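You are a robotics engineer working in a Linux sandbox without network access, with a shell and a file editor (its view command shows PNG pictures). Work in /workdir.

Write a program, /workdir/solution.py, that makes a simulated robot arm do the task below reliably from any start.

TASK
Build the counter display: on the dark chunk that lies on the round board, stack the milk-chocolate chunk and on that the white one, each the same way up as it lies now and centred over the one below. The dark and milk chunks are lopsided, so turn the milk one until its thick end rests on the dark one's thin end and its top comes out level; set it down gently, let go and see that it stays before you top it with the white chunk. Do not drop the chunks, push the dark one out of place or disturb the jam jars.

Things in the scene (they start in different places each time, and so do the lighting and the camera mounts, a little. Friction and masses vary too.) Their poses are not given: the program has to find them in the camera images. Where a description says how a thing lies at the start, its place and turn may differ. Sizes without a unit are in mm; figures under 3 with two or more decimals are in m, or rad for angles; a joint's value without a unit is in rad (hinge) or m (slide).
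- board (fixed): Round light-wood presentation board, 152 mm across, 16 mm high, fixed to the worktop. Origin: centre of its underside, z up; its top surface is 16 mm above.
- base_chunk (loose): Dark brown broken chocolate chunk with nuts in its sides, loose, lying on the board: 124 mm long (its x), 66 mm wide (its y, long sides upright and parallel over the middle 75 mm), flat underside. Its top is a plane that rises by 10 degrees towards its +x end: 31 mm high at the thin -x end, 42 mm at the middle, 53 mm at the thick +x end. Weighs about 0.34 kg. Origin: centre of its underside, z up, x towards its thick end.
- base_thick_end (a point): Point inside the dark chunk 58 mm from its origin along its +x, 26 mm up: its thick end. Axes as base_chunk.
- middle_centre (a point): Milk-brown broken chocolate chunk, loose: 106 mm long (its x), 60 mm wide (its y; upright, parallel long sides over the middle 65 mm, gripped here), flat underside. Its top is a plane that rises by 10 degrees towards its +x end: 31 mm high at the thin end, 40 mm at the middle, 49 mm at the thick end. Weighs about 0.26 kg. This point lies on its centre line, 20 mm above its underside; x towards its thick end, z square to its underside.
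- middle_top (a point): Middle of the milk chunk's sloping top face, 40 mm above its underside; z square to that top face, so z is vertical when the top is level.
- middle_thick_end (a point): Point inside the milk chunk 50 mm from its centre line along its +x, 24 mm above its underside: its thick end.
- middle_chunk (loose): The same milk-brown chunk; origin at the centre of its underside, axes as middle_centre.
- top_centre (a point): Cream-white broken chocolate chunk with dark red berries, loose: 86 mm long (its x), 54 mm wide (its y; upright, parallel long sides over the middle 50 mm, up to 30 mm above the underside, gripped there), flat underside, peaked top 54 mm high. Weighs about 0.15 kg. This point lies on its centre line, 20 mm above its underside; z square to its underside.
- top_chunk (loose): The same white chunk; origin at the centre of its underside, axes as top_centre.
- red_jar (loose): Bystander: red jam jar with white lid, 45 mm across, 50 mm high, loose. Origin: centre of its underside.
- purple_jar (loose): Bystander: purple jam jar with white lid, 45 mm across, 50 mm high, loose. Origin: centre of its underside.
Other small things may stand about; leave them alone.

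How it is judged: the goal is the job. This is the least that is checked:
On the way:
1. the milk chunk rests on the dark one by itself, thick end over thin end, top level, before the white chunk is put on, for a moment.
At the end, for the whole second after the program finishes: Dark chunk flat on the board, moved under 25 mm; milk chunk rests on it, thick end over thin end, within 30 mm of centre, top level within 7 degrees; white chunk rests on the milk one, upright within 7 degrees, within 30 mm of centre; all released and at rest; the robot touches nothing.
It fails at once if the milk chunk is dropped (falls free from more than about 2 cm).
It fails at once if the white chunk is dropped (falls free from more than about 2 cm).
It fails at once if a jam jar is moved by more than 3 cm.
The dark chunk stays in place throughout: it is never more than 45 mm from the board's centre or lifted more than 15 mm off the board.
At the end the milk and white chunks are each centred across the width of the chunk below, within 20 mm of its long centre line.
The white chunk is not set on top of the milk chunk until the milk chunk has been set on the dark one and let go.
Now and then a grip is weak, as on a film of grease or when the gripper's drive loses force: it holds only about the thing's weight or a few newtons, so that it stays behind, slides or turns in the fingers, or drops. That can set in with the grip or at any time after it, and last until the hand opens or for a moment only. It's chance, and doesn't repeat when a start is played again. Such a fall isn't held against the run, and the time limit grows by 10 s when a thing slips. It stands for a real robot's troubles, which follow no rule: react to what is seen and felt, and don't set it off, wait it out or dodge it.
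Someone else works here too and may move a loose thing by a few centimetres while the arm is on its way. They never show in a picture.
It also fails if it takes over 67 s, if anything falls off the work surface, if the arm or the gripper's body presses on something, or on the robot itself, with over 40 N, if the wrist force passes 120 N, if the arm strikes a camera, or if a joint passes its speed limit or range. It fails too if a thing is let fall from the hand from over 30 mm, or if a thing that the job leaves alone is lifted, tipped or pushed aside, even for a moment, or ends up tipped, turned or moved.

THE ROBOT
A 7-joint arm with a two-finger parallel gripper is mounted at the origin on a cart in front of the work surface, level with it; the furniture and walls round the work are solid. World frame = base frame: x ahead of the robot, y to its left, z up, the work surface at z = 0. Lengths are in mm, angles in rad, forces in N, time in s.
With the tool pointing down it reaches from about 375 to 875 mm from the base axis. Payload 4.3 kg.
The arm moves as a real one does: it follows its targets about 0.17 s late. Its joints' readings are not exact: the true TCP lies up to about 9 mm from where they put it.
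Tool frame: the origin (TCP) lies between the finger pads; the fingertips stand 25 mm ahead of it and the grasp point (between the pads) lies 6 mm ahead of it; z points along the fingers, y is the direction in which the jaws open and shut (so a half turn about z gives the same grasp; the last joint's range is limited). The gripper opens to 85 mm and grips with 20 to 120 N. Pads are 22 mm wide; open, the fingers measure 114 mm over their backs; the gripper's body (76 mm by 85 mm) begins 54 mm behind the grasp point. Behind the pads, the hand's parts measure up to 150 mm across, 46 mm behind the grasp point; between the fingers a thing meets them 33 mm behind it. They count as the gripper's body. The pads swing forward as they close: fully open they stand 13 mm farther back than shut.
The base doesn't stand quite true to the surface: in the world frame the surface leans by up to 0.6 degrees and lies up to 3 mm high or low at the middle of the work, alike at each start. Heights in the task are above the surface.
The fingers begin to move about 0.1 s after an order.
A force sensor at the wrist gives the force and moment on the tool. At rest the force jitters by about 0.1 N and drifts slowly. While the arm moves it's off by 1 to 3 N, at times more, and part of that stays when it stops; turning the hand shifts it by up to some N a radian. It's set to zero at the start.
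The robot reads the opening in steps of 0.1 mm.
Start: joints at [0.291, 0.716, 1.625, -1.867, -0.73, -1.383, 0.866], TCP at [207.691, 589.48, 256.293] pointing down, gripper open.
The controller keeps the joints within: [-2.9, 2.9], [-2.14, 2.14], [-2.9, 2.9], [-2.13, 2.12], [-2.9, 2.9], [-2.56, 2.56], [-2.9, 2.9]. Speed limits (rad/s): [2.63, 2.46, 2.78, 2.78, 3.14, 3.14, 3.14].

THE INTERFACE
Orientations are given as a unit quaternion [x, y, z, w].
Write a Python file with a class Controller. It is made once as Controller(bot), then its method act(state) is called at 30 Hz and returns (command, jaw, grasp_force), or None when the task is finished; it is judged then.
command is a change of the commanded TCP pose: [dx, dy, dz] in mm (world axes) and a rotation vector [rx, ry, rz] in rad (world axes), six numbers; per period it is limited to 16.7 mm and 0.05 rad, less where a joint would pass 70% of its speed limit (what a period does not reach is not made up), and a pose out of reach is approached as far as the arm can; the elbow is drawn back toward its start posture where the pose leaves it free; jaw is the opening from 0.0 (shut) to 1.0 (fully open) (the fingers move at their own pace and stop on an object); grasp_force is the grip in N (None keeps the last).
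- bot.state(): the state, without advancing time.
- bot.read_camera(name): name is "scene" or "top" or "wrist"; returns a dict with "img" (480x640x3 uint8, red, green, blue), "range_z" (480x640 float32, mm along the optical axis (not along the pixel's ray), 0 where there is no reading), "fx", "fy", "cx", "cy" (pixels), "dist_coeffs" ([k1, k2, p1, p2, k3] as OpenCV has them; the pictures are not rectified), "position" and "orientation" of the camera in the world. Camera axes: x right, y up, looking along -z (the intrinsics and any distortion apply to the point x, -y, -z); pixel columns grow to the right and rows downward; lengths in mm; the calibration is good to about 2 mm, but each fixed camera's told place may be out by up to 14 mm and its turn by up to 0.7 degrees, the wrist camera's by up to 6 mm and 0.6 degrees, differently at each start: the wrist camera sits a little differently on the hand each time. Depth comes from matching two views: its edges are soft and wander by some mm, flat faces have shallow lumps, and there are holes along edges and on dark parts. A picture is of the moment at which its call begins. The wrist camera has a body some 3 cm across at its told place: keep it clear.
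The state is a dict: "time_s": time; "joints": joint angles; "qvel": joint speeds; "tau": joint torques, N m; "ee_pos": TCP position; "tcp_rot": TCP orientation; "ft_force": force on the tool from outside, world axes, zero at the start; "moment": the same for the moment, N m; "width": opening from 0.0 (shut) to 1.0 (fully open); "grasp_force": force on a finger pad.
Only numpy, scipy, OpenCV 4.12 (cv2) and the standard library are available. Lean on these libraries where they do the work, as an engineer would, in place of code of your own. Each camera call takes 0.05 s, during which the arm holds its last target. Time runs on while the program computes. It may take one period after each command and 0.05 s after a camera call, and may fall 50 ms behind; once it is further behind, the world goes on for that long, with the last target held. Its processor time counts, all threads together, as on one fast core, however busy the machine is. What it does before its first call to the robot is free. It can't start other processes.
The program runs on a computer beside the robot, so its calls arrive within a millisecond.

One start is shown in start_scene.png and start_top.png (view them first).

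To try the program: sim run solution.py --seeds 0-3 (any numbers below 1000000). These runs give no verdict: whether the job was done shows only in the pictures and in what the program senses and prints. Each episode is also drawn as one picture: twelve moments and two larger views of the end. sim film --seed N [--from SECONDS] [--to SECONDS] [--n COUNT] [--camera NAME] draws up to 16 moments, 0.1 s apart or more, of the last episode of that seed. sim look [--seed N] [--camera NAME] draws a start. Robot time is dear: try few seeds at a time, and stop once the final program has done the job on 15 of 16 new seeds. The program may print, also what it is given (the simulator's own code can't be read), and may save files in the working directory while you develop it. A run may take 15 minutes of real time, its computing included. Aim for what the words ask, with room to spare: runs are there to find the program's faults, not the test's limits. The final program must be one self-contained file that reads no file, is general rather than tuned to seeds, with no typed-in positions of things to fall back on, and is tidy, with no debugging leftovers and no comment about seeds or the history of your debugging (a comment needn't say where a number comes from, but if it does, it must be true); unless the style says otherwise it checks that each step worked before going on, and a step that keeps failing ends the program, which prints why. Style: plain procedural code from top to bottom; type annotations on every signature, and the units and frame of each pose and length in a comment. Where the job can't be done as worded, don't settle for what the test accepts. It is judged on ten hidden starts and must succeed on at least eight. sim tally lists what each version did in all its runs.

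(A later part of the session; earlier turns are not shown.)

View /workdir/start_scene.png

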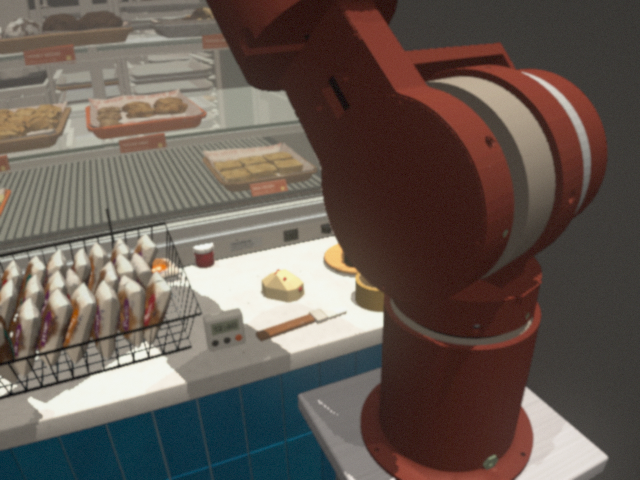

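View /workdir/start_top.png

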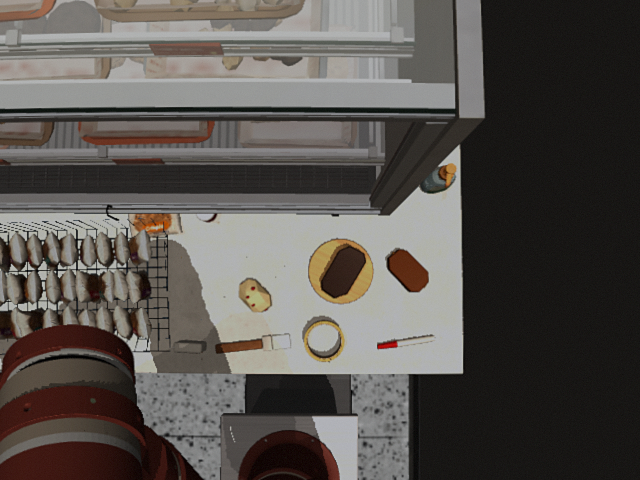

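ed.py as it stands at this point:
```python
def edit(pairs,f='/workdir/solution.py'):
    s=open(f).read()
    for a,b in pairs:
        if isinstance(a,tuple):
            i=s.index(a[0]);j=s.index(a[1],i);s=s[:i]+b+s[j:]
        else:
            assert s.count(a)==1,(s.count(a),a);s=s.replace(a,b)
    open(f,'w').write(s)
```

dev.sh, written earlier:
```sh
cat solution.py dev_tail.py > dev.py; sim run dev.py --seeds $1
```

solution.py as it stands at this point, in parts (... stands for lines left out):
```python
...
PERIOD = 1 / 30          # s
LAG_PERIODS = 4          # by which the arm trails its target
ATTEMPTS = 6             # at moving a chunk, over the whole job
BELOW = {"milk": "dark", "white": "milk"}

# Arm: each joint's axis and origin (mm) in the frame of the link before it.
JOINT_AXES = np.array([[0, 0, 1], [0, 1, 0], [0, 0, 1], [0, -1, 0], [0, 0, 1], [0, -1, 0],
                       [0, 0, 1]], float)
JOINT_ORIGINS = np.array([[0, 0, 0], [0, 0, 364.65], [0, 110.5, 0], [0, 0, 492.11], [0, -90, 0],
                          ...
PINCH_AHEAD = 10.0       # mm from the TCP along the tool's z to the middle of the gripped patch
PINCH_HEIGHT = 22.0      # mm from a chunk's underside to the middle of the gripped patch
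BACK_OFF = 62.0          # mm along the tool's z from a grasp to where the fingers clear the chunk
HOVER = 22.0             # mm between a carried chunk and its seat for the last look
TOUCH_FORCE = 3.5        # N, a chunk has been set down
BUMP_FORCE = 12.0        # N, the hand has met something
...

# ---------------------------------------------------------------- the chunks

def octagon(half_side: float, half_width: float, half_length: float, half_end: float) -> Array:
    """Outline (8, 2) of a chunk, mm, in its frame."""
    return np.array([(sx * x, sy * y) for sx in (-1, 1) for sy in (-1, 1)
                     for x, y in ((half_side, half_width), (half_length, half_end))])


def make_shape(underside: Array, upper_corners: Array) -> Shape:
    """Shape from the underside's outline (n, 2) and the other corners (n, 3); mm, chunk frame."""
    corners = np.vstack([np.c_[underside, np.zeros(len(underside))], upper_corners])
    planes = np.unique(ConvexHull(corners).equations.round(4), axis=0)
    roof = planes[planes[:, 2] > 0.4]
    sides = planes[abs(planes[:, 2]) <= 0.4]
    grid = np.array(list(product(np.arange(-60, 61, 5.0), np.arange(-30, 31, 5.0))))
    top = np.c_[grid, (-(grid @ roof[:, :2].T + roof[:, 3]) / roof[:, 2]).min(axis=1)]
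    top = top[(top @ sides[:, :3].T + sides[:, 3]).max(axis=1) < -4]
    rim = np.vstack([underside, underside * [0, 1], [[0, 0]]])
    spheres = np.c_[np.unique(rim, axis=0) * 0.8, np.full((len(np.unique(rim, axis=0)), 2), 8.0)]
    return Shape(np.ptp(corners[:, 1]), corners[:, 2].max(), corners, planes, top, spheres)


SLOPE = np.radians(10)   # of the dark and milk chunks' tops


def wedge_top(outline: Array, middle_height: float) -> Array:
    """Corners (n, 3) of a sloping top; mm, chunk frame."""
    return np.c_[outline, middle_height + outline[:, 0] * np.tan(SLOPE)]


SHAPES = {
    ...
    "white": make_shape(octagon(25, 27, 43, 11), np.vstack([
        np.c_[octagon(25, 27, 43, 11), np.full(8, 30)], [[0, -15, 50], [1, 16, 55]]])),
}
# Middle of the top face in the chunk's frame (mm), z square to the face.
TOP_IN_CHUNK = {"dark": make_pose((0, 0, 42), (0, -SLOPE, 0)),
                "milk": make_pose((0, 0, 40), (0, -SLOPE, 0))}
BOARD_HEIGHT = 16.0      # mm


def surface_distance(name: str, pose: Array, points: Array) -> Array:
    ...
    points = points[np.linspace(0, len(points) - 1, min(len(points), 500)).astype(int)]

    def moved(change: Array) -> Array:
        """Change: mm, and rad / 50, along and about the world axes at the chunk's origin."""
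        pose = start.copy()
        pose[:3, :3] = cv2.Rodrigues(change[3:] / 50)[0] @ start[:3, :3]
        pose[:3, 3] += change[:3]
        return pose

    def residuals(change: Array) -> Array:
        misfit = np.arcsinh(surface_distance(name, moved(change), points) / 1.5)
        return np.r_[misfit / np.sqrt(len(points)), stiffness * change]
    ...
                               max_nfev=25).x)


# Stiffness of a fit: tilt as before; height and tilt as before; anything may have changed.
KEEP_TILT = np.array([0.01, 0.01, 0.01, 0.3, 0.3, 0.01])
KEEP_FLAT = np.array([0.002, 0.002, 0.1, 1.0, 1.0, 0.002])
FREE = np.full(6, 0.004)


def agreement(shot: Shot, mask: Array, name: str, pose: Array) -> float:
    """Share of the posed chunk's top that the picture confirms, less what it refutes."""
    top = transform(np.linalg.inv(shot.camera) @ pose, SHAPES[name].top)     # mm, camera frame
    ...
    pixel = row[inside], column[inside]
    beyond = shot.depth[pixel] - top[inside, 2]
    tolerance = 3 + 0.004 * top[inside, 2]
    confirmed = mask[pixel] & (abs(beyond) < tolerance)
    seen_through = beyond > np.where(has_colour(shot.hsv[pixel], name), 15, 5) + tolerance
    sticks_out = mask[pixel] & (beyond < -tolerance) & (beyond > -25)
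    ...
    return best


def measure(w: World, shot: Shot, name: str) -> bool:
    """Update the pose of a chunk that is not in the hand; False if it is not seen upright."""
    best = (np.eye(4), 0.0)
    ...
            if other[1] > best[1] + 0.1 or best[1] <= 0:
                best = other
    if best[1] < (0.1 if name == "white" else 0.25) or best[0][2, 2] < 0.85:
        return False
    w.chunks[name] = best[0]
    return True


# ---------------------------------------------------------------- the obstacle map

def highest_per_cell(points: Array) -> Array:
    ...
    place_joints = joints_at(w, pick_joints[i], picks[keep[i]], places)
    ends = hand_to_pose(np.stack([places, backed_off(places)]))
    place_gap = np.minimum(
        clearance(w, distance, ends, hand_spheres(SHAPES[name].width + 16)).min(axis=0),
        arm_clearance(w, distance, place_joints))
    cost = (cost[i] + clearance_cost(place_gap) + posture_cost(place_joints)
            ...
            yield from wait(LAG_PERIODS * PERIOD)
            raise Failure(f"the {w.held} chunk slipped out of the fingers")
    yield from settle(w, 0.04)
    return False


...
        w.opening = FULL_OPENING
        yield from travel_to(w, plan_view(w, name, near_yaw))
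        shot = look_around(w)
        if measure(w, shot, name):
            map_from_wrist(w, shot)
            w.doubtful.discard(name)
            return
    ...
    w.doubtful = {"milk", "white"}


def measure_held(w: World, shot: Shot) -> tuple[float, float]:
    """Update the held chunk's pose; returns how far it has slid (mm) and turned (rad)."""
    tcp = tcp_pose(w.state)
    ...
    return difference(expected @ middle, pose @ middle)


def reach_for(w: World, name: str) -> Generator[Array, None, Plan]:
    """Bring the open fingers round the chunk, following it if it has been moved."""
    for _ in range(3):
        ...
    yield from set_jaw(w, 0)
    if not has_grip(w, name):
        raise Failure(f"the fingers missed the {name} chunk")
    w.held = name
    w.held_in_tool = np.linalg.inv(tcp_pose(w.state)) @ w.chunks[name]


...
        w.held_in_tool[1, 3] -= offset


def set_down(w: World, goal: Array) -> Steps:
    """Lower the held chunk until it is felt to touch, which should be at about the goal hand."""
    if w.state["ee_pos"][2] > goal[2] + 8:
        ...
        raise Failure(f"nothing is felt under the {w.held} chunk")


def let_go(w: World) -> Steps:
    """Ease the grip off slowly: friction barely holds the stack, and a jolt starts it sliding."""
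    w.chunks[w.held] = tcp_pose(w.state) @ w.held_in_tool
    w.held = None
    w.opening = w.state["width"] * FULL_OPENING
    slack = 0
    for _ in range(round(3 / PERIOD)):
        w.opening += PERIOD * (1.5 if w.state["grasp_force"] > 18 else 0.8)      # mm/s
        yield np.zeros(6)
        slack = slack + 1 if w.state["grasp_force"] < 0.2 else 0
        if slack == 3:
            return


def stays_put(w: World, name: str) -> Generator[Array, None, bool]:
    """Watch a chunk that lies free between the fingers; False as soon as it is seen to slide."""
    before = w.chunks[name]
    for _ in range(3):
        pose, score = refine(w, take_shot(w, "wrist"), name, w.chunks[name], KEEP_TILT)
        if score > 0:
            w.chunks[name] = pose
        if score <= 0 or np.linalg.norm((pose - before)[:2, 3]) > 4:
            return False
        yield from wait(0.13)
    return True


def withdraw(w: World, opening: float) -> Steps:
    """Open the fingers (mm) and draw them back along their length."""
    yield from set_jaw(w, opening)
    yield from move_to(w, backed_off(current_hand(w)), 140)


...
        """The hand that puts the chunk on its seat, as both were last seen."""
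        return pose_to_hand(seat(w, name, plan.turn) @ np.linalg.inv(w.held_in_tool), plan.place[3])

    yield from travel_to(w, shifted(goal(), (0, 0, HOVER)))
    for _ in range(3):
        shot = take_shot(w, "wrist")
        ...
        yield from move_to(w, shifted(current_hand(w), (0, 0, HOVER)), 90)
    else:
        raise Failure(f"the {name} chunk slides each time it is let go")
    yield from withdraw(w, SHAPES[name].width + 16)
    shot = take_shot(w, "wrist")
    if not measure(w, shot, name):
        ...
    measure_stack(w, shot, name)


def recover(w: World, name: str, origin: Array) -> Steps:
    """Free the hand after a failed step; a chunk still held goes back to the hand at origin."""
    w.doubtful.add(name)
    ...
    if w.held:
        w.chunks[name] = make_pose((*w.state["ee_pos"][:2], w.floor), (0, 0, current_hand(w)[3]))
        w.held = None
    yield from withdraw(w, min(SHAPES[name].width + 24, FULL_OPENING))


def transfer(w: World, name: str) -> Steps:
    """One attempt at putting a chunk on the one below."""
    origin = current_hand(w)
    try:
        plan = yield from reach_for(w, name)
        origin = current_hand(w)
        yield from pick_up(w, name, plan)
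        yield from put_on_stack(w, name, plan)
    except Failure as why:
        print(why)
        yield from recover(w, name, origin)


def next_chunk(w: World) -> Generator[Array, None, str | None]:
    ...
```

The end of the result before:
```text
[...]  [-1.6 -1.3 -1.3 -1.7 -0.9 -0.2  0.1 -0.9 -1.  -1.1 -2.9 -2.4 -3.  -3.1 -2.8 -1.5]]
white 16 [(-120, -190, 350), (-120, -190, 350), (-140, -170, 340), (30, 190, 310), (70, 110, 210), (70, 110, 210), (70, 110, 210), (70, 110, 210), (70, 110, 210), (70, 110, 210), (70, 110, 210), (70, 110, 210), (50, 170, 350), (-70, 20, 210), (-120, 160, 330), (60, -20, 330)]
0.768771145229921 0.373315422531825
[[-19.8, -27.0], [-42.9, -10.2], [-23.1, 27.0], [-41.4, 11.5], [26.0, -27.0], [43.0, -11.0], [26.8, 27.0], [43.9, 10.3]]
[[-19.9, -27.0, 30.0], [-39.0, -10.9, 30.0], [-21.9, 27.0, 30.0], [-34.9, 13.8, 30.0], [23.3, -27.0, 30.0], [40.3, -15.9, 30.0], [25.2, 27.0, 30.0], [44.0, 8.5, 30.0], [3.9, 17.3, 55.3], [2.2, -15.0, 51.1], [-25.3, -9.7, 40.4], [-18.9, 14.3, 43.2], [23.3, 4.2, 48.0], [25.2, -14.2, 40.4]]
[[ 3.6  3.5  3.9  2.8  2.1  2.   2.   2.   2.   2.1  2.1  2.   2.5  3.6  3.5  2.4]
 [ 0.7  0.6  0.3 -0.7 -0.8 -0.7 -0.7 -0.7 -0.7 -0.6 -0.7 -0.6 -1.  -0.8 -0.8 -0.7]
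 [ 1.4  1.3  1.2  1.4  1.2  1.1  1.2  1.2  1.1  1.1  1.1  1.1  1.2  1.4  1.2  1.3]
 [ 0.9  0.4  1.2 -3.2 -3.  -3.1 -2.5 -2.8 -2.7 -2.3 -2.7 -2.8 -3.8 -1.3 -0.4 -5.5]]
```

```bash
cd /workdir; python - <<'E'
from ed import edit
edit([
(("def octagon(","    corners = np.vstack"),'''def make_shape(underside: Array, upper_corners: Array) -> Shape:
    """Shape from the underside's outline (n, 2) and the other corners (n, 3); mm, chunk frame."""
'''),
("""    rim = np.vstack([underside, underside * [0, 1], [[0, 0]]])
    spheres = np.c_[np.unique(rim, axis=0) * 0.8, np.full((len(np.unique(rim, axis=0)), 2), 8.0)]
""","""    rim = 0.8 * np.vstack([underside, underside * [0, 1]])
    spheres = np.c_[rim, np.full((len(rim), 2), 8.0)]
"""),
(("SLOPE = np.radians","# Middle of the top face"),'''def octagon(half_side: float, half_width: float, half_length: float, half_end: float) -> Array:
    """Outline (8, 2) of a chunk's underside; mm, chunk frame."""
    return np.array([(sx * x, sy * y) for sx in (-1, 1) for sy in (-1, 1)
                     for x, y in ((half_side, half_width), (half_length, half_end))])


def sloping_top(middle_height: float, outline: list[tuple[float, float]]) -> Array:
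    """Corners (n, 3) of a sloping top with the given outline; mm, chunk frame."""
    return np.array([(x, y, middle_height + x * np.tan(SLOPE)) for x, y in outline])


# Overall sizes are the task's; the broken corners were measured with the wrist camera.
SHAPES = {
    "dark": make_shape(octagon(37.5, 33, 62, 16), sloping_top(42, [
        (-36, -30.5), (-57, -12), (-39, 31), (-58.5, 17),
        (41, -31.5), (59.5, -18), (37, 32), (58, 16)])),
    "milk": make_shape(octagon(32.5, 30, 53, 15), sloping_top(40, [
        (-30, -27), (-48, -11), (-34, 29), (-47, 18),
        (37, -27.5), (49.5, -16), (32, 29.5), (49, 14)])),
    "white": make_shape(
        np.array([(-20, -27), (-43, -10), (-23, 27), (-41.5, 11.5),
                  (26, -27), (43, -11), (27, 27), (44, 10)]),
        np.array([(-20, -27, 29), (-39, -11, 29), (-22, 27, 29), (-35, 14, 29), (23, -27, 29),
                  (40, -16, 29), (25, 27, 29), (44, 8.5, 29), (4, 17, 54), (2, -15, 50),
                  (-25, -10, 39), (-19, 14, 42), (23, 4, 47), (25, -14, 39)])),
}
'''),
("BOARD_HEIGHT = 16.0      # mm\n",""),
('BELOW = {"milk": "dark", "white": "milk"}\n','BELOW = {"milk": "dark", "white": "milk"}\nBOARD_HEIGHT = 16.0      # mm\nSLOPE = np.radians(10)   # of the dark and milk chunks\' tops\n'),
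(("        \"\"\"Change: mm","    def residuals"),'''        """Change: mm, and rad / 50, along and about the axes of the start pose."""
        step = np.eye(4)
        step[:3, :3] = cv2.Rodrigues(change[3:] / 50)[0]
        step[:3, 3] = change[:3]
        return start @ step

'''),
(("# Stiffness of a fit","def agreement"),'''# Stiffness of a fit, along and about the chunk's axes, by what is known of the chunk.
KEEP_TILT = np.array([0.01, 0.01, 0.01, 0.3, 0.3, 0.01])
KEEP_FLAT = np.array([0.002, 0.002, 0.1, 1.0, 1.0, 0.002])
CLAMPED = np.array([0.01, 0.01, 0.01, 1.0, 0.02, 1.0])
FREE = np.full(6, 0.004)


'''),
("confirmed = mask[pixel] & (abs(beyond) < tolerance)","confirmed = mask[pixel] * np.maximum(1 - (beyond / tolerance) ** 2, 0)"),
(("def measure(","# ---------------------------------------------------------------- the obstacle"),'''def measure(w: World, shot: Shot, name: str, afresh: bool = False) -> bool:
    """Update the pose of a chunk that is not in the hand; False if it is not seen upright."""
    guess = w.chunks[name]
    flat = name == "dark" or (guess[2, 3] - w.floor < 10 and guess[2, 2] > 0.998)
    pose, score = refine(w, shot, name, guess, KEEP_TILT if flat else FREE)
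    for tilted in (False, True):
        if score < 0.3 or (afresh and not tilted):
            other, other_score = search(w, shot, name, tilted)
            if other_score > score + 0.12 * tilted and other[2, 2] > 0.85:
                pose, score = other, other_score
    if score < (0.08 if name == "white" else 0.25) or pose[2, 2] < 0.85:
        return False
    w.chunks[name] = pose
    return True


'''),
("        if measure(w, shot, name):\n            map_from_wrist","        if measure(w, shot, name, afresh=True):\n            map_from_wrist"),
(("def measure_held","def reach_for"),'''def is_square(chunk_in_tool: Array) -> bool:
    """Whether a chunk's long sides are about parallel to the pads."""
    return abs(chunk_in_tool[1, 1]) > np.cos(0.15)


def measure_held(w: World, shot: Shot) -> tuple[float, float]:
    """Update the held chunk's pose; returns how far it has slid (mm) and tipped (rad)."""
    tcp = tcp_pose(w.state)
    expected = tcp @ w.held_in_tool
    pose, score = refine(w, shot, w.held, expected, CLAMPED if is_square(w.held_in_tool) else FREE)
    if score < 0.08:
        raise Failure(f"the {w.held} chunk does not sit in the fingers as it should")
    w.chunks[w.held] = pose
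    w.held_in_tool = np.linalg.inv(tcp) @ pose
    middle = make_pose((0, 0, PINCH_HEIGHT))
    tipped = np.arccos(min(expected[:3, 2] @ pose[:3, 2], 1))
    return difference(expected @ middle, pose @ middle)[0], float(tipped)


'''),
(("    w.held = name\n    w.held_in_tool","def set_down"),'''    chunk = np.linalg.inv(tcp_pose(w.state)) @ w.chunks[name]        # tool frame
    if is_square(chunk):
        # The pads turn the chunk parallel to themselves and centre it.
        pinch = np.linalg.inv(chunk) @ (0, 0, PINCH_AHEAD, 1) * (1, 0, 1, 1)    # mm, chunk frame
        straighten = Rotation.align_vectors([0, np.sign(chunk[1, 1]), 0], chunk[:3, 1])[0]
        chunk[:3, :3] = straighten.as_matrix() @ chunk[:3, :3]
        chunk[:3, 3] = (0, 0, PINCH_AHEAD) - chunk[:3, :3] @ pinch[:3]
    w.held, w.held_in_tool = name, chunk


def way_out(w: World, name: str) -> Array:
    """Offset (mm, world axes) by which to draw a chunk from under an overhang before lifting."""
    distance = clearance_field(w, (name, BELOW[name]))
    pulls = np.array([(-length * np.cos(angle), length * np.sin(angle), 0)
                      for length in range(0, 91, 10) for angle in (0, -0.6, 0.6)])
    raised = make_pose(pulls + [0, 0, 45]) @ w.chunks[name]
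    overhead = clearance(w, distance, raised, SHAPES[name].spheres)
    beside = np.minimum(
        clearance(w, distance, make_pose(pulls) @ w.chunks[name], SHAPES[name].spheres),
        clearance(w, distance, make_pose(pulls) @ tcp_pose(w.state), hand_spheres(w.opening)))
    lengths = np.linalg.norm(pulls, axis=1)
    cost = clearance_cost(overhead, 8) + (lengths > 0) * (3 + clearance_cost(beside, 10))
    return pulls[np.argmin(cost + 0.05 * lengths)]


def lift(w: World, name: str) -> Steps:
    """Lift the gripped chunk a little and see that it has come along."""
    yield from slide_to(w, shifted(current_hand(w), (0, 0, 18)), 90, BUMP_FORCE)
    slid, tipped = measure_held(w, take_shot(w, "wrist"))
    if slid > 11 or tipped > 0.15:
        raise Failure(f"the {name} chunk slid {slid:.0f} mm and tipped {tipped:.2f} rad when lifted")
    if is_square(w.held_in_tool):
        # The chunk is centred between the pads, so any offset seen across them is the camera's.
        offset = (w.held_in_tool @ (0, 0, PINCH_HEIGHT, 1))[1]       # mm, tool frame
        w.camera_shift -= offset
        w.held_in_tool[1, 3] -= offset


'''),
("""        origin = current_hand(w)
        yield from pick_up(w, name, plan)
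""","""        origin = current_hand(w)
        pull = way_out(w, name)
        yield from grip(w, name)
        if pull.any():
            yield from move_to(w, shifted(origin, pull + [0, 0, 5]), 80)
            origin = shifted(origin, pull)
        yield from lift(w, name)
"""),
(("def let_go","def stays_put"),'''def let_go(w: World) -> Steps:
    """Release a chunk that touches its seat, without the jolt that would start the stack sliding.

    Friction only just holds the milk chunk on the slope. So the grip is eased off slowly while
    the hand sinks a little through it, which beds the chunk flat and keeps it from dropping.
    """
    name, w.held = w.held, None
    w.chunks[name] = tcp_pose(w.state) @ w.held_in_tool
    into_slope = -seat(w, "milk", 0.0)[:3, 2]
    w.opening = gripped = w.state["width"] * FULL_OPENING
    for _ in range(round(1 / PERIOD)):
        if w.state["grasp_force"] > 22:
            w.opening += 1.3 * PERIOD
            yield np.zeros(6)
    sunk = slack = 0.0       # mm, s
    while slack < 0.3 and w.opening < gripped + 6:
        squeeze = w.state["grasp_force"]
        slack = slack + PERIOD if squeeze < 0.03 else 0.0
        sink = PERIOD * (0.0 if slack or sunk > 4 else 3.0 if sunk < 1.8 else 1.2)
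        w.opening += PERIOD * (0.3 if sunk < 1.8 and squeeze > 0.03 else 0.8 if squeeze > 0.03 else 2)
        sunk += sink
        yield np.r_[sink * into_slope, 0, 0, 0]
    for _ in range(round(0.25 / PERIOD)):
        w.opening += 6 * PERIOD
        yield np.zeros(6)


'''),
("    before = w.chunks[name]\n    for _ in range(3):\n        pose, score","    before = w.chunks[name]\n    for _ in range(4):\n        pose, score"),
("yield from move_to(w, backed_off(current_hand(w)), 140)","yield from move_to(w, backed_off(current_hand(w)), 100)"),
("hand_spheres(SHAPES[name].width + 16)","hand_spheres(SHAPES[name].width + SPARE)"),
("withdraw(w, SHAPES[name].width + 16)","withdraw(w, SHAPES[name].width + SPARE)"),
("min(SHAPES[name].width + 24, FULL_OPENING)","SHAPES[name].width + SPARE"),
("HOVER = 22.0 ","SPARE = 22.0             # mm of opening beyond a chunk's width for leaving it\nHOVER = 22.0 "),
(("    yield from travel_to(w, shifted(goal(), (0, 0, HOVER)))","def recover"),'''    def approach() -> Steps:
        """From just above the seat, look once more and lower the chunk onto it."""
        shot = take_shot(w, "wrist")
        slid, tipped = measure_held(w, shot)
        if slid > 15 or tipped > 0.3:
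            raise Failure(f"the {name} chunk slid {slid:.0f} mm and tipped {tipped:.2f} rad")
        measure_stack(w, shot, name)
        error = abs(goal() - current_hand(w))
        if error[:2].max() > 9 or error[3:].max() > 0.1:
            yield from move_to(w, shifted(goal(), (0, 0, HOVER - 6)))
        yield from set_down(w, goal())

    yield from travel_to(w, shifted(goal(), (0, 0, HOVER)))
    yield from approach()
    for _ in range(3):
        yield from let_go(w)
        if (yield from stays_put(w, name)):
            break
        print(f"the {name} chunk is sliding; catching it")
        if name == "milk":
            yield from grip(w, name)
            yield from move_to(w, shifted(current_hand(w), (0, 0, HOVER)), 90)
            yield from approach()
        else:
            yield from brake(w)
    else:
        raise Failure(f"the {name} chunk slides each time it is let go")
    yield from withdraw(w, SHAPES[name].width + SPARE)
    shot = take_shot(w, "wrist")
    if not measure(w, shot, name):
        raise Failure(f"the {name} chunk is not to be seen on the stack")
    measure_stack(w, shot, name)
    if not (yield from stays_put(w, name, 2)):
        raise Failure(f"the {name} chunk does not stay where it was put")


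'''),
("""def stays_put(w: World, name: str) -> Generator[Array, None, bool]:
    \"\"\"Watch a chunk that lies free between the fingers; False as soon as it is seen to slide.\"\"\"
    before = w.chunks[name]
    for _ in range(4):
""","""def stays_put(w: World, name: str, looks: int = 4) -> Generator[Array, None, bool]:
    \"\"\"Watch a chunk that has been let go; False as soon as it is seen to slide.\"\"\"
    before = w.chunks[name]
    for look in range(looks):
        yield from wait(0.17 if look or looks < 4 else 0)
"""),
("            return False\n        yield from wait(0.13)\n","            return False\n"),
("def withdraw(",'''def brake(w: World) -> Steps:
    """Stop a sliding stack by gripping the white chunk and pressing it on the milk one."""
    w.opening = 0
    yield from wait(0.13)
    yield from slide_to(w, shifted(current_hand(w), (0, 0, -6)), 12, 5.0)
    yield from grip(w, "white")
    measure_held(w, take_shot(w, "wrist"))


def withdraw('''),
])
E
bash dev.sh 2-3
```

```text
seed 2: ran (53.68 s, 2.24 s of it while the program computed)
  peaks (forces smoothed over 0.04 s; joint_speed as a share of its limit): {'wrist_N': 51.9, 'joint_speed': 0.56}; upsets: ['middle_chunk was moved 19 mm at 5.4 s']
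  printed:
      0.0   search dark False [493.3 -62.4  15.4] yaw -42.8 tilt 0.1 0.86
      0.0   search milk False [ 482.1 -270.2   -0.1] yaw -119.9 tilt 0.1 0.91
      0.0   search white False [553.2 159.8  -1.8] yaw -166.4 tilt 0.0 0.44
      2.4 PLAN milk [ 481.46 -271.27   31.75    1.05   -0.15    0.09] [488.18 -57.68  88.49  -0.75  -0.    -0.  ] open 85 gap 32.0 g [ 1.3  0.  31.9] yaw 180.0 tilt 9.7 turn 3.14
      4.5 move 2.1 [ 433.26 -107.37  185.35    1.      0.      0.  ] err [3.21 0.01]  q [ 0.26 -2.11 -1.  ] [ 0.27 -2.11 -1.  ]
      4.5   refine dark [476.4 -75.7  11.2] yaw -45.7 tilt 0.2 0.91 moved [21.87  0.05]
      4.5   search dark False [477.5 -76.5  11.5] yaw -46.1 tilt 0.0 0.92
      4.5 PLAN milk [ 465.67 -285.43   27.24    1.05   -0.15    0.09] [472.71 -71.59  84.65  -0.8   -0.    -0.  ] open 85 gap 32.0 g [ 1.3  0.  31.9] yaw 180.0 tilt 9.7 turn 3.14
      6.6 move 2.0 [ 406.31 -329.33  165.38    1.      0.      0.  ] err [3.42 0.01]  q [ 0.31 -1.95 -1.4 ] [ 0.31 -1.95 -1.4 ]
      6.6   refine milk [ 485.7 -290.4   -7.3] yaw -122.8 tilt 0.3 1.0 moved [20.49  0.05]
      6.6   search milk False [ 485.6 -291.1   -7.2] yaw -123.5 tilt 0.0 1.0
    the milk chunk is to be moved: it is off its seat by (147, -142, -88) mm
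      6.6 PLAN milk [ 484.64 -292.12   24.67    1.     -0.07    0.05] [472.08 -70.94  84.61  -0.8   -0.07  -0.07] open 85 gap 32.0 g [ 2.2  0.  32. ] yaw 180.0 tilt 4.6 turn 3.14
      8.2 move 1.6 [ 487.6  -287.74   86.44    1.     -0.07    0.05] err [1.08 0.  ]  q [ 0.38 -1.92 -0.97] [ 0.38 -1.92 -0.97]
      8.2   refine milk [ 486.5 -289.5   -7.5] yaw -123.4 tilt 0.4 1.0 moved [1.21 0.01]
     11.4 move 0.6 [ 485.57 -290.32   41.95    0.99   -0.07    0.05] err [2.83 0.  ]  [-0.04  0.27  0.2 ]
     11.4   refine milk [ 489.7 -288.7   32.1] yaw -123.3 tilt 10.5 -1.6 moved [19.62  0.18]
    the milk chunk does not sit in the fingers as it should
     12.2 move 0.7 [ 484.33 -290.93   30.      0.99   -0.07    0.05] err [4.35 0.01]  [-0.1  -0.48  0.01]
    nothing is felt under the milk chunk
     16.1 move 1.0 [ 488.69 -285.99   79.45    0.99   -0.07    0.05] err [2.05 0.  ]  [-0.42 -0.07  0.31]
     16.1 PLAN milk [ 486.66 -288.54   24.88    0.99    0.07   -0.04] [472.08 -70.94  84.61   2.34  -0.07  -0.07] open 85 gap 32.0 g [ 2.2  0.  32. ] yaw 0.0 tilt 4.6 turn 3.14
     17.3 move 1.2 [ 425.45 -335.38  162.91    1.      0.      0.  ] err [4.28 0.01]  q [ 0.63 -1.99 -1.2 ] [ 0.63 -2.   -1.2 ]
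     17.3   refine milk [ 480.7 -301.8   -4.2] yaw 59.3 tilt 1.4 -0.59 moved [12.68  0.05]
     17.3   search milk False [ 488.8 -289.8   -7.4] yaw -125.5 tilt 0.0 1.0
    the milk chunk is to be moved: it is off its seat by (148, -140, -88) mm
     17.3 PLAN milk [ 487.53 -291.54   24.54    0.95   -0.07    0.05] [472.08 -70.94  84.61  -0.8   -0.07  -0.07] open 85 gap 31.0 g [ 2.2  0.  32. ] yaw 180.0 tilt 4.6 turn 3.14
     18.6 move 1.3 [ 490.42 -287.49   86.34    0.95   -0.07    0.05] err [5.82 0.01]  q [ 0.52 -1.97 -0.84] [ 0.54 -1.97 -0.82]
     18.6   refine milk [ 488.9 -288.8   -7.7] yaw -124.7 tilt 0.3 1.0 moved [1.04 0.01]
     19.6 move 0.4 [ 490.81 -286.05   86.05    0.96   -0.07    0.05] err [2.01 0.  ]  [-0.23 -0.42 -0.01]
     21.0 move 1.2 [ 487.78 -290.42   24.27    0.96   -0.07    0.05] err [2.43 0.01]  [0.02 0.13 0.09]
     22.1 move 0.6 [ 487.36 -288.59   41.32    0.97   -0.07    0.05] err [3.65 0.01]  [ 0.27 -0.42 -1.75]
     22.1   refine milk [ 492.1 -288.9   12.3] yaw -124.5 tilt 0.4 0.71 moved [1.34 0.  ]
     22.1   held [ 3.9  1.3 31. ] yaw 180.0 tilt 4.6 [1.35 0.  ] w 59.4 F [ 0.27 -0.42 -1.75] 33
     24.2 move 2.1 [472.73 -71.62 106.    -0.8   -0.07  -0.07] err [4.62 0.01]  q [-0.01 -2.1   0.91] [ 0.04 -2.12  0.99]
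     24.2   refine milk [473.3 -76.3  73.3] yaw 133.9 tilt 9.6 0.71 moved [0.31 0.  ]
     24.2   held [ 4.1  0.2 31. ] yaw 180.0 tilt 4.5 [0.32 0.  ] w 59.4 F [-1.17 -0.09 -2.53] 33
     24.2   refine dark [477.3 -76.4  12.6] yaw -46.9 tilt 0.0 0.03 moved [1.06 0.01]
     25.3 move 0.7 [472.71 -71.11  91.02  -0.82  -0.07  -0.07] err [3.59 0.01]  [-1.55 -0.43 -3.2 ]
     27.0 move 1.6 [472.71 -71.11  78.02  -0.82  -0.07  -0.07] err [7.13 0.  ] TOUCH [-1.92  2.    6.32]
     29.5   refine milk [478.3 -74.7  54.1] yaw 134.4 tilt 9.8 0.65 moved [2.36 0.02]
     29.8   refine milk [478.2 -74.6  54.1] yaw 134.3 tilt 9.6 0.65 moved [0.16 0.  ]
     30.0   refine milk [478.5 -74.5  54.1] yaw 133.7 tilt 9.5 0.66 moved [0.34 0.01]
     30.2   refine milk [478.2 -74.6  54.1] yaw 133.7 tilt 9.5 0.66 moved [0.28 0.  ]
     31.6   refine milk [477.5 -74.9  54. ] yaw 134.0 tilt 9.5 1.0 moved [0.81 0.  ]
     31.6   refine dark [477.2 -76.5  12.6] yaw -46.0 tilt 0.0 0.0 moved [0.18 0.02]
     31.8   refine milk [477.4 -75.   54. ] yaw 134.7 tilt 9.5 1.0 moved [0.19 0.01]
     32.0   refine milk [477.8 -74.9  54. ] yaw 134.9 tilt 9.5 1.0 moved [0.46 0.  ]
     32.0   seat milk [-0.8  1.6 -0.4] yaw -179.2 tilt 0.6
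     32.0 PLAN white [537.38 145.62  25.71   3.38  -0.    -0.  ] [473.77 -70.11 125.46   2.35   0.     0.01] open 84 gap 32.0 g [ 0.  0. 32.] yaw 0.0 tilt 0.0 turn 0.0
     34.4 move 2.3 [477.38 100.62 163.71   1.     0.     0.  ] err [2.46 0.01]  q [ 0.49 -2.09 -0.41] [ 0.55 -2.12 -0.38]
     34.4   refine white [545.6 146.7  -3. ] yaw -164.2 tilt 0.2 0.69 moved [8.9  0.04]
     34.4   search white False [540.3 142.1  -3.1] yaw 15.3 tilt 0.0 0.91
    the white chunk is to be moved: it is off its seat by (103, -198, -96) mm
     34.4 PLAN white [540.31 142.07  28.86   3.41   0.    -0.  ] [473.77 -70.11 125.46   2.35   0.     0.01] open 84 gap 32.0 g [ 0.  0. 32.] yaw 180.0 tilt 0.0 turn 3.14
     37.1 move 2.7 [540.3  142.06  90.86   3.41   0.    -0.  ] err [3.24 0.  ]  q [ 0.91 -2.11 -2.35] [ 0.98 -2.12 -2.31]
     37.1   refine white [541.2 147.9  -3.6] yaw 16.0 tilt 0.1 0.81 moved [5.94 0.01]
     37.7 move 0.5 [541.16 147.72  90.39   3.42   0.    -0.  ] err [2.8  0.01]  [-0.74  1.01 -0.  ]
     40.0 move 0.6 [541.39 147.98  46.58   3.42   0.    -0.  ] err [3.   0.01]  [-0.88  0.95 -0.92]
     40.0   refine white [542.8 149.6  16. ] yaw 16.0 tilt 0.6 0.61 moved [0.79 0.  ]
     40.0   held [ 0.6  0.6 32.5] yaw 180.0 tilt 0.1 [0.81 0.  ] w 53.1 F [-0.88  0.95 -0.92] 32
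     41.8 move 1.8 [474.27 -70.61 147.92   2.35   0.     0.01] err [5.6  0.01]  q [ 0.45 -2.11 -2.13] [ 0.47 -2.12 -2.11]
     41.8   refine white [469.1 -72.5 112.6] yaw -45.3 tilt 1.4 0.52 moved [0.05 0.  ]
     41.8   held [ 0.6  0.  32.5] yaw 180.0 tilt 0.1 [0.1 0. ] w 53.1 F [-0.3   0.93 -2.32] 32
     41.8   refine milk [479.  -74.5  53.6] yaw 131.6 tilt 9.5 0.11 moved [1.3  0.06]
     41.8   refine dark [477.3 -73.4  11.1] yaw -47.9 tilt 0.0 0.0 moved [3.41 0.03]
     42.7 move 0.7 [475.   -70.35 131.45   2.3    0.01   0.  ] err [2.08 0.  ]  [-0.15  0.24 -1.99]
     44.6 move 1.9 [475.   -70.35 118.45   2.3    0.01   0.  ] err [7.17 0.  ] TOUCH [-0.56  4.84 25.43]
     46.5   refine white [470.3 -66.8  91.8] yaw -48.6 tilt 0.4 0.57 moved [6.1 0. ]
    the white chunk is sliding; catching it
     47.1 move 0.4 [474.64 -71.58 117.97   2.29   0.01   0.  ] err [5.66 0.  ] TOUCH [-0.09  3.67 42.7 ]
     47.4   refine white [468.6 -64.6  91.3] yaw -48.6 tilt 0.6 0.53 moved [2.86 0.  ]
     47.4   held [ 9.5 -0.1 32.4] yaw 180.0 tilt 0.4 [2.77 0.  ] w 53.2 F [ 0.12  1.51 42.31] 31
     49.8   refine white [467.5 -63.7  91. ] yaw -47.8 tilt 0.6 0.59 moved [1.48 0.01]
     50.0   refine white [467.5 -63.7  91. ] yaw -47.7 tilt 0.6 0.53 moved [0.04 0.  ]
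     50.2   refine white [467.5 -63.7  91. ] yaw -47.8 tilt 0.6 0.56 moved [0.07 0.  ]
     50.4   refine white [467.5 -63.7  90.9] yaw -47.9 tilt 0.5 0.55 moved [0.07 0.  ]
     51.9   refine white [467.9 -63.5  91. ] yaw -47.6 tilt 0.6 0.85 moved [0.44 0.  ]
     51.9   refine milk [471.8 -66.7  51.7] yaw 133.5 tilt 9.5 0.09 moved [10.69  0.03]
     51.9   refine dark [477.3 -73.4  11.1] yaw -47.9 tilt 0.0 0.0 moved [0. 0.]
     52.1   refine white [467.9 -63.5  91. ] yaw -47.6 tilt 0.6 0.85 moved [0.07 0.  ]
     52.3   refine white [467.8 -63.6  91. ] yaw -48.1 tilt 0.6 0.85 moved [0.14 0.01]
     52.3   seat milk [-8.7  0.5  0.1] yaw -178.6 tilt 0.5
     52.3   seat white [-1.5  0.9 -0.2] yaw 178.5 tilt 0.4
    the display stands
     52.3 END d/r216446.pkl shift -1.9
seed 3: ran (62.03 s, 3.77 s of it while the program computed)
  peaks (forces smoothed over 0.04 s; joint_speed as a share of its limit): {'wrist_N': 56.58, 'joint_speed': 0.56}; upsets: ['middle_chunk was moved 25 mm at 4.3 s']
  printed:
      0.0   search dark False [508.2 -56.6  16.5] yaw -23.7 tilt 0.0 0.9
      0.0   search milk False [ 477.2 -289.7    1.1] yaw -66.6 tilt 0.1 0.83
      0.0   search white False [575.7 131.4  -0.5] yaw 48.8 tilt 0.0 0.83
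      2.3 PLAN milk [ 477.67 -290.89   32.97    1.98   -0.16   -0.07] [501.93 -53.83  89.59  -0.41  -0.    -0.  ] open 85 gap 32.0 g [ 1.3  0.  31.9] yaw 180.0 tilt 9.7 turn 3.14
      4.8 move 2.5 [ 488.22 -101.61  186.45    1.8     0.      0.  ] err [1.49 0.01]  q [ 0.63 -2.08 -1.59] [ 0.63 -2.08 -1.59]
      4.8   refine dark [502.8 -48.1  15.1] yaw -17.2 tilt 0.2 0.67 moved [10.2   0.11]
      4.8   search dark False [505.2 -47.5  15.4] yaw -16.1 tilt 0.0 0.69
      4.8 PLAN milk [ 474.62 -281.77   32.7     1.98   -0.16   -0.07] [498.63 -45.6   88.57  -0.28  -0.    -0.  ] open 85 gap 29.1 g [ 1.3  0.  31.9] yaw 180.0 tilt 9.7 turn 3.14
      6.9 move 2.1 [ 454.1  -325.61  170.84    1.8     0.      0.  ] err [3.03 0.01]  q [ 0.64 -1.94 -1.97] [ 0.66 -1.95 -1.96]
      6.9   refine milk [ 456.7 -258.2   -2.8] yaw -72.5 tilt 0.1 1.0 moved [28.64  0.1 ]
      6.9   search milk False [ 456.1 -256.1   -3.1] yaw -73.2 tilt 0.0 1.0
    the milk chunk is to be moved: it is off its seat by (0, -214, -61) mm
      6.9 PLAN milk [ 456.49 -257.38   28.75    1.86   -0.16   -0.05] [498.63 -45.6   88.57  -0.28  -0.    -0.  ] open 85 gap 23.6 g [ 1.3  0.  31.9] yaw 180.0 tilt 9.7 turn 3.14
      8.2 move 1.3 [ 453.45 -247.32   89.85    1.86   -0.16   -0.05] err [2.27 0.01]  q [ 0.09 -2.12 -1.73] [ 0.08 -2.12 -1.73]
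      8.2   refine milk [ 455.8 -255.1   -2.8] yaw -73.0 tilt 0.3 1.0 moved [1.1  0.01]
      9.7 move 1.2 [ 456.13 -256.21   29.06    1.87   -0.17   -0.05] err [2.34 0.01]  [-0.52  0.03 -0.4 ]
     10.7 move 0.6 [ 455.42 -257.24   46.      1.86   -0.17   -0.05] err [5.17 0.01]  [-0.14  0.11 -2.33]
     10.7   refine milk [ 460.4 -255.9   18.1] yaw -73.1 tilt 1.0 0.66 moved [1.05 0.01]
     10.7   held [ 7.2  1.  29.9] yaw -180.0 tilt 9.5 [1.05 0.01] w 59.4 F [-0.14  0.11 -2.33] 33
     13.7 move 3.0 [497.98 -45.41 109.28  -0.28  -0.    -0.01] err [4.69 0.01]  q [-0.02 -1.96  0.26] [ 0.01 -1.95  0.3 ]
     13.7   refine milk [501.2 -46.2  77.3] yaw 163.8 tilt 10.3 0.65 moved [0.63 0.  ]
     13.7   held [ 7.  -0.6 29.9] yaw -180.0 tilt 9.5 [0.63 0.  ] w 59.4 F [-0.05 -0.69 -2.63] 33
     13.7   refine dark [505.  -54.4  15.8] yaw -15.9 tilt 0.0 0.1 moved [6.98 0.  ]
     15.0 move 0.7 [497.86 -53.08  93.68  -0.28  -0.    -0.01] err [3.74 0.01]  [-0.2  -0.72 -2.92]
     17.1 move 1.7 [497.86 -53.08  80.68  -0.28  -0.    -0.01] err [6.28 0.  ] TOUCH [ 0.03  0.58 20.24]
     18.8   refine milk [489.3 -50.5  54.3] yaw 161.6 tilt 9.6 0.5 moved [15.78  0.04]
    the milk chunk is sliding; catching it
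     19.8   refine milk [481.2 -49.1  75.6] yaw 164.1 tilt 9.3 0.4 moved [9.39 0.01]
     19.8   held [-16.7   0.3  32.3] yaw -180.0 tilt 8.7 [9.18 0.01] w 59.3 F [ 0.77 -1.19 -2.12] 33
     19.8   refine dark [505.7 -55.4  15.9] yaw -13.8 tilt 0.1 0.25 moved [1.15 0.04]
     24.0 move 1.4 [521.36 -58.95  83.52  -0.24  -0.    -0.02] err [7.96 0.  ] TOUCH [-4.46  3.07 31.3 ]
     26.0   refine milk [489.5 -49.7  53.8] yaw 163.8 tilt 9.9 0.22 moved [18.75  0.04]
    the milk chunk is sliding; catching it
    the fingers missed the milk chunk
     29.0 move 1.4 [520.71 -59.02 151.94  -0.24  -0.    -0.02] err [2.56 0.  ]  [ 0.23 -0.7  -0.31]
     29.0 PLAN milk [482.06 -47.86  84.94  -0.28  -0.02  -0.09] [498.23 -53.61  88.95  -0.24  -0.02  -0.09] open 85 gap 6.6 g [ 2.2  0.  32. ] yaw 180.0 tilt 4.6 turn 3.14
     30.2 move 1.2 [429.46  -4.75 223.82  -0.2    0.     0.  ] err [1.75 0.  ]  q [ 0.23 -2.1   0.38] [ 0.28 -2.11  0.4 ]
     30.2   refine milk [460.5 -42.7  26.3] yaw 168.9 tilt 13.0 -0.98 moved [40.53  0.39]
     30.2   search milk False [393.4 -15.6   0.8] yaw 132.5 tilt 0.1 0.98
    the milk chunk is to be moved: it is off its seat by (-127, 12, -36) mm
     30.2 PLAN milk [383.18  -4.45  32.81  -0.83   0.06   0.06] [485.79 -50.56  86.7   -0.24  -0.02  -0.09] open 85 gap -5.9 g [15.2  0.  32. ] yaw 180.0 tilt 4.6 turn 3.14
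     31.5 move 1.3 [386.61  -8.2   94.6   -0.83   0.06   0.06] err [4.91 0.01]  q [-0.15 -2.12  0.61] [-0.14 -2.12  0.63]
     31.5   refine milk [392.2 -18.4   0.5] yaw 132.2 tilt 0.9 1.0 moved [3.02 0.01]
     32.3 move 0.5 [386.32 -11.85  94.44  -0.83   0.07   0.06] err [2.33 0.01]  [ 0.28 -0.84 -0.11]
     33.5 move 1.1 [382.35  -7.48  32.72  -0.83   0.07   0.06] err [11.09  0.  ] TOUCH [19.35 11.74 -5.67]
    the fingers do not get down round the milk chunk
     34.8 move 1.0 [387.41 -11.24 108.1   -0.83   0.07   0.06] err [4.19 0.01]  [ 0.03 -0.92  0.1 ]
     34.8 PLAN milk [382.35  -7.48  32.72  -0.83   0.07   0.06] [485.79 -50.56  86.7   -0.24  -0.02  -0.09] open 76 gap -6.2 g [15.2  0.  32. ] yaw 180.0 tilt 4.6 turn 3.14
     36.5 move 1.8 [422.24  71.62 220.52  -1.     0.     0.  ] err [4.3 0. ]  q [-0.05 -2.01  1.26] [-0.04 -2.03  1.27]
     36.5   refine milk [392.6 -17.3   0.9] yaw 131.5 tilt 1.0 1.0 moved [1.18 0.01]
     36.5   search milk False [392.3 -17.1   1.1] yaw 131.3 tilt 0.1 0.99
    the milk chunk is to be moved: it is off its seat by (-127, 10, -36) mm
     36.5 PLAN milk [391.51 -16.1   32.86  -0.85   0.07   0.06] [498.23 -53.61  88.95  -0.24  -0.02  -0.09] open 76 gap -7.2 g [ 2.2  0.  32. ] yaw 180.0 tilt 4.6 turn 3.14
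     37.9 move 1.4 [395.52 -20.66  94.56  -0.85   0.07   0.06] err [5.56 0.01]  q [-0.09 -2.11  0.65] [-0.05 -2.12  0.69]
     37.9   refine milk [391.6 -18.6   0.3] yaw 132.8 tilt 1.1 1.0 moved [1.73 0.02]
     38.5 move 0.4 [394.57 -22.06  94.04  -0.82   0.07   0.07] err [2.96 0.01]  [ 0.09 -1.08  0.08]
     39.9 move 1.1 [390.47 -17.49  32.35  -0.82   0.07   0.07] err [10.71  0.  ] TOUCH [23.61 16.18  4.44]
    the fingers do not get down round the milk chunk
     41.3 move 1.0 [397.61 -21.04 107.52  -0.82   0.07   0.06] err [3.46 0.  ]  [ 0.05 -1.02  0.41]
     41.3 PLAN milk [381.63  -7.96  32.6   -0.82   0.07   0.07] [485.79 -50.56  86.7   -0.24  -0.02  -0.09] open 85 gap -7.3 g [15.2  0.  32. ] yaw 180.0 tilt 4.6 turn 3.14
     42.9 move 1.6 [371.58  26.38 220.34  -0.6    0.     0.  ] err [4.67 0.  ]  q [-0.22 -2.1   0.72] [-0.18 -2.12  0.74]
     42.9   refine milk [392.4 -17.5   1.4] yaw 133.8 tilt 1.1 1.0 moved [1.73 0.02]
     42.9   search milk False [392.2 -16.8   1.6] yaw 132.3 tilt 0.1 0.99
    the milk chunk is to be moved: it is off its seat by (-127, 10, -35) mm
     42.9 PLAN milk [391.25 -16.43  33.38  -0.81   0.07   0.07] [498.23 -53.61  88.95  -0.24  -0.02  -0.09] open 76 gap -7.0 g [ 2.2  0.  32. ] yaw 180.0 tilt 4.6 turn 3.14
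     44.6 move 1.7 [395.32 -20.96  95.08  -0.81   0.07   0.07] err [2.2 0. ]  q [-0.12 -2.09  0.57] [-0.07 -2.11  0.63]
     44.6   refine milk [392.1 -18.6   0.3] yaw 132.8 tilt 1.1 1.0 moved [1.56 0.02]
     45.9 move 1.0 [390.95 -17.5   32.31  -0.82   0.07   0.07] err [15.49  0.01] TOUCH [11.87  1.14  1.71]
    the fingers do not get down round the milk chunk
     47.2 move 1.0 [395.68 -20.49 113.07  -0.81   0.08   0.06] err [3.64 0.  ]  [ 0.24 -1.    0.23]
     47.2 PLAN milk [382.12  -7.96  32.57  -0.82   0.07   0.07] [485.79 -50.56  86.7   -0.24  -0.02  -0.09] open 85 gap -7.5 g [15.2  0.  32. ] yaw 180.0 tilt 4.6 turn 3.14
     48.8 move 1.6 [372.07  26.4  220.31  -0.6    0.     0.  ] err [4.48 0.  ]  q [-0.23 -2.1   0.72] [-0.18 -2.12  0.74]
     48.8   refine milk [392.8 -16.8   1.4] yaw 132.1 tilt 1.1 1.0 moved [2.28 0.01]
     48.8   search milk False [392.2 -17.2   1.6] yaw 131.2 tilt 0.1 0.99
    the milk chunk is to be moved: it is off its seat by (-127, 11, -35) mm
     48.8 PLAN milk [391.67 -15.61  33.45  -0.84   0.07   0.06] [498.23 -53.61  88.95  -0.24  -0.02  -0.09] open 76 gap -6.8 g [ 2.2  0.  32. ] yaw 180.0 tilt 4.6 turn 3.14
     50.4 move 1.7 [395.69 -20.21  95.15  -0.84   0.07   0.06] err [2.18 0.  ]  q [-0.12 -2.09  0.6 ] [-0.07 -2.11  0.65]
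     50.4   refine milk [392.3 -18.8   0.3] yaw 132.8 tilt 1.2 1.0 moved [2.42 0.01]
     51.8 move 1.0 [391.16 -17.7   32.27  -0.82   0.07   0.07] err [11.03  0.  ] TOUCH [10.72  5.92  6.23]
    the fingers do not get down round the milk chunk
     53.1 move 1.0 [396.51 -19.86 108.51  -0.82   0.08   0.06] err [3.05 0.  ]  [-0.05 -0.87  0.27]
     53.1 PLAN milk [382.32  -8.17  32.54  -0.82   0.07   0.07] [485.79 -50.56  86.7   -0.24  -0.02  -0.09] open 85 gap -7.5 g [15.2  0.  32. ] yaw 180.0 tilt 4.6 turn 3.14
     54.8 move 1.6 [372.25  26.2  220.27  -0.6    0.     0.  ] err [4.52 0.  ]  q [-0.23 -2.1   0.72] [-0.18 -2.12  0.74]
     54.8   refine milk [392.4 -18.3   1.3] yaw 132.4 tilt 1.1 1.0 moved [1.13 0.01]
     54.8   search milk False [391.8 -17.2   1.6] yaw 132.5 tilt 0.1 0.99
    the milk chunk is to be moved: it is off its seat by (-127, 9, -35) mm
     54.8 PLAN milk [391.28 -17.15  33.27  -0.83   0.07   0.07] [498.23 -53.61  88.95  -0.24  -0.02  -0.09] open 76 gap -7.0 g [ 2.2  0.  32. ] yaw 180.0 tilt 4.6 turn 3.14
     56.4 move 1.7 [395.36 -21.76  94.97  -0.83   0.07   0.07] err [2.07 0.  ]  q [-0.12 -2.09  0.59] [-0.07 -2.11  0.65]
     56.4   refine milk [391.8 -19.    0.3] yaw 132.9 tilt 1.1 1.0 moved [1.31 0.01]
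     57.7 move 1.0 [390.7  -17.88  32.32  -0.82   0.07   0.07] err [15.5  0. ] TOUCH [16.45  5.87 -8.6 ]
    the fingers do not get down round the milk chunk
     59.0 move 1.0 [395.81 -20.99 112.53  -0.82   0.08   0.06] err [4.53 0.01]  [ 0.18 -0.75  0.41]
     59.0 PLAN milk [390.7  -17.88  32.32  -0.82   0.07   0.07] [498.23 -53.61  88.95  -0.24  -0.02  -0.09] open 76 gap -8.0 g [ 2.2  0.  32. ] yaw 180.0 tilt 4.6 turn 3.14
     60.6 move 1.6 [371.81  26.01 220.31  -0.6    0.     0.  ] err [4.55 0.  ]  q [-0.23 -2.1   0.72] [-0.18 -2.12  0.74]
     60.6   refine milk [392.8 -17.9   1.3] yaw 132.7 tilt 1.1 1.0 moved [1.75 0.  ]
     60.6   search milk False [392.1 -17.6   1.5] yaw 132.0 tilt 0.1 0.99
    the milk chunk is to be moved: it is off its seat by (-127, 10, -35) mm
    stopped: the milk chunk is still not in place after 6 attempts
     60.6 END d/r216444.pkl shift -1.0
seed 2 drawn, picture: /workdir/pics/film_16_2.png
seed 3 drawn, picture: /workdir/pics/film_16_3.png
2 run
```

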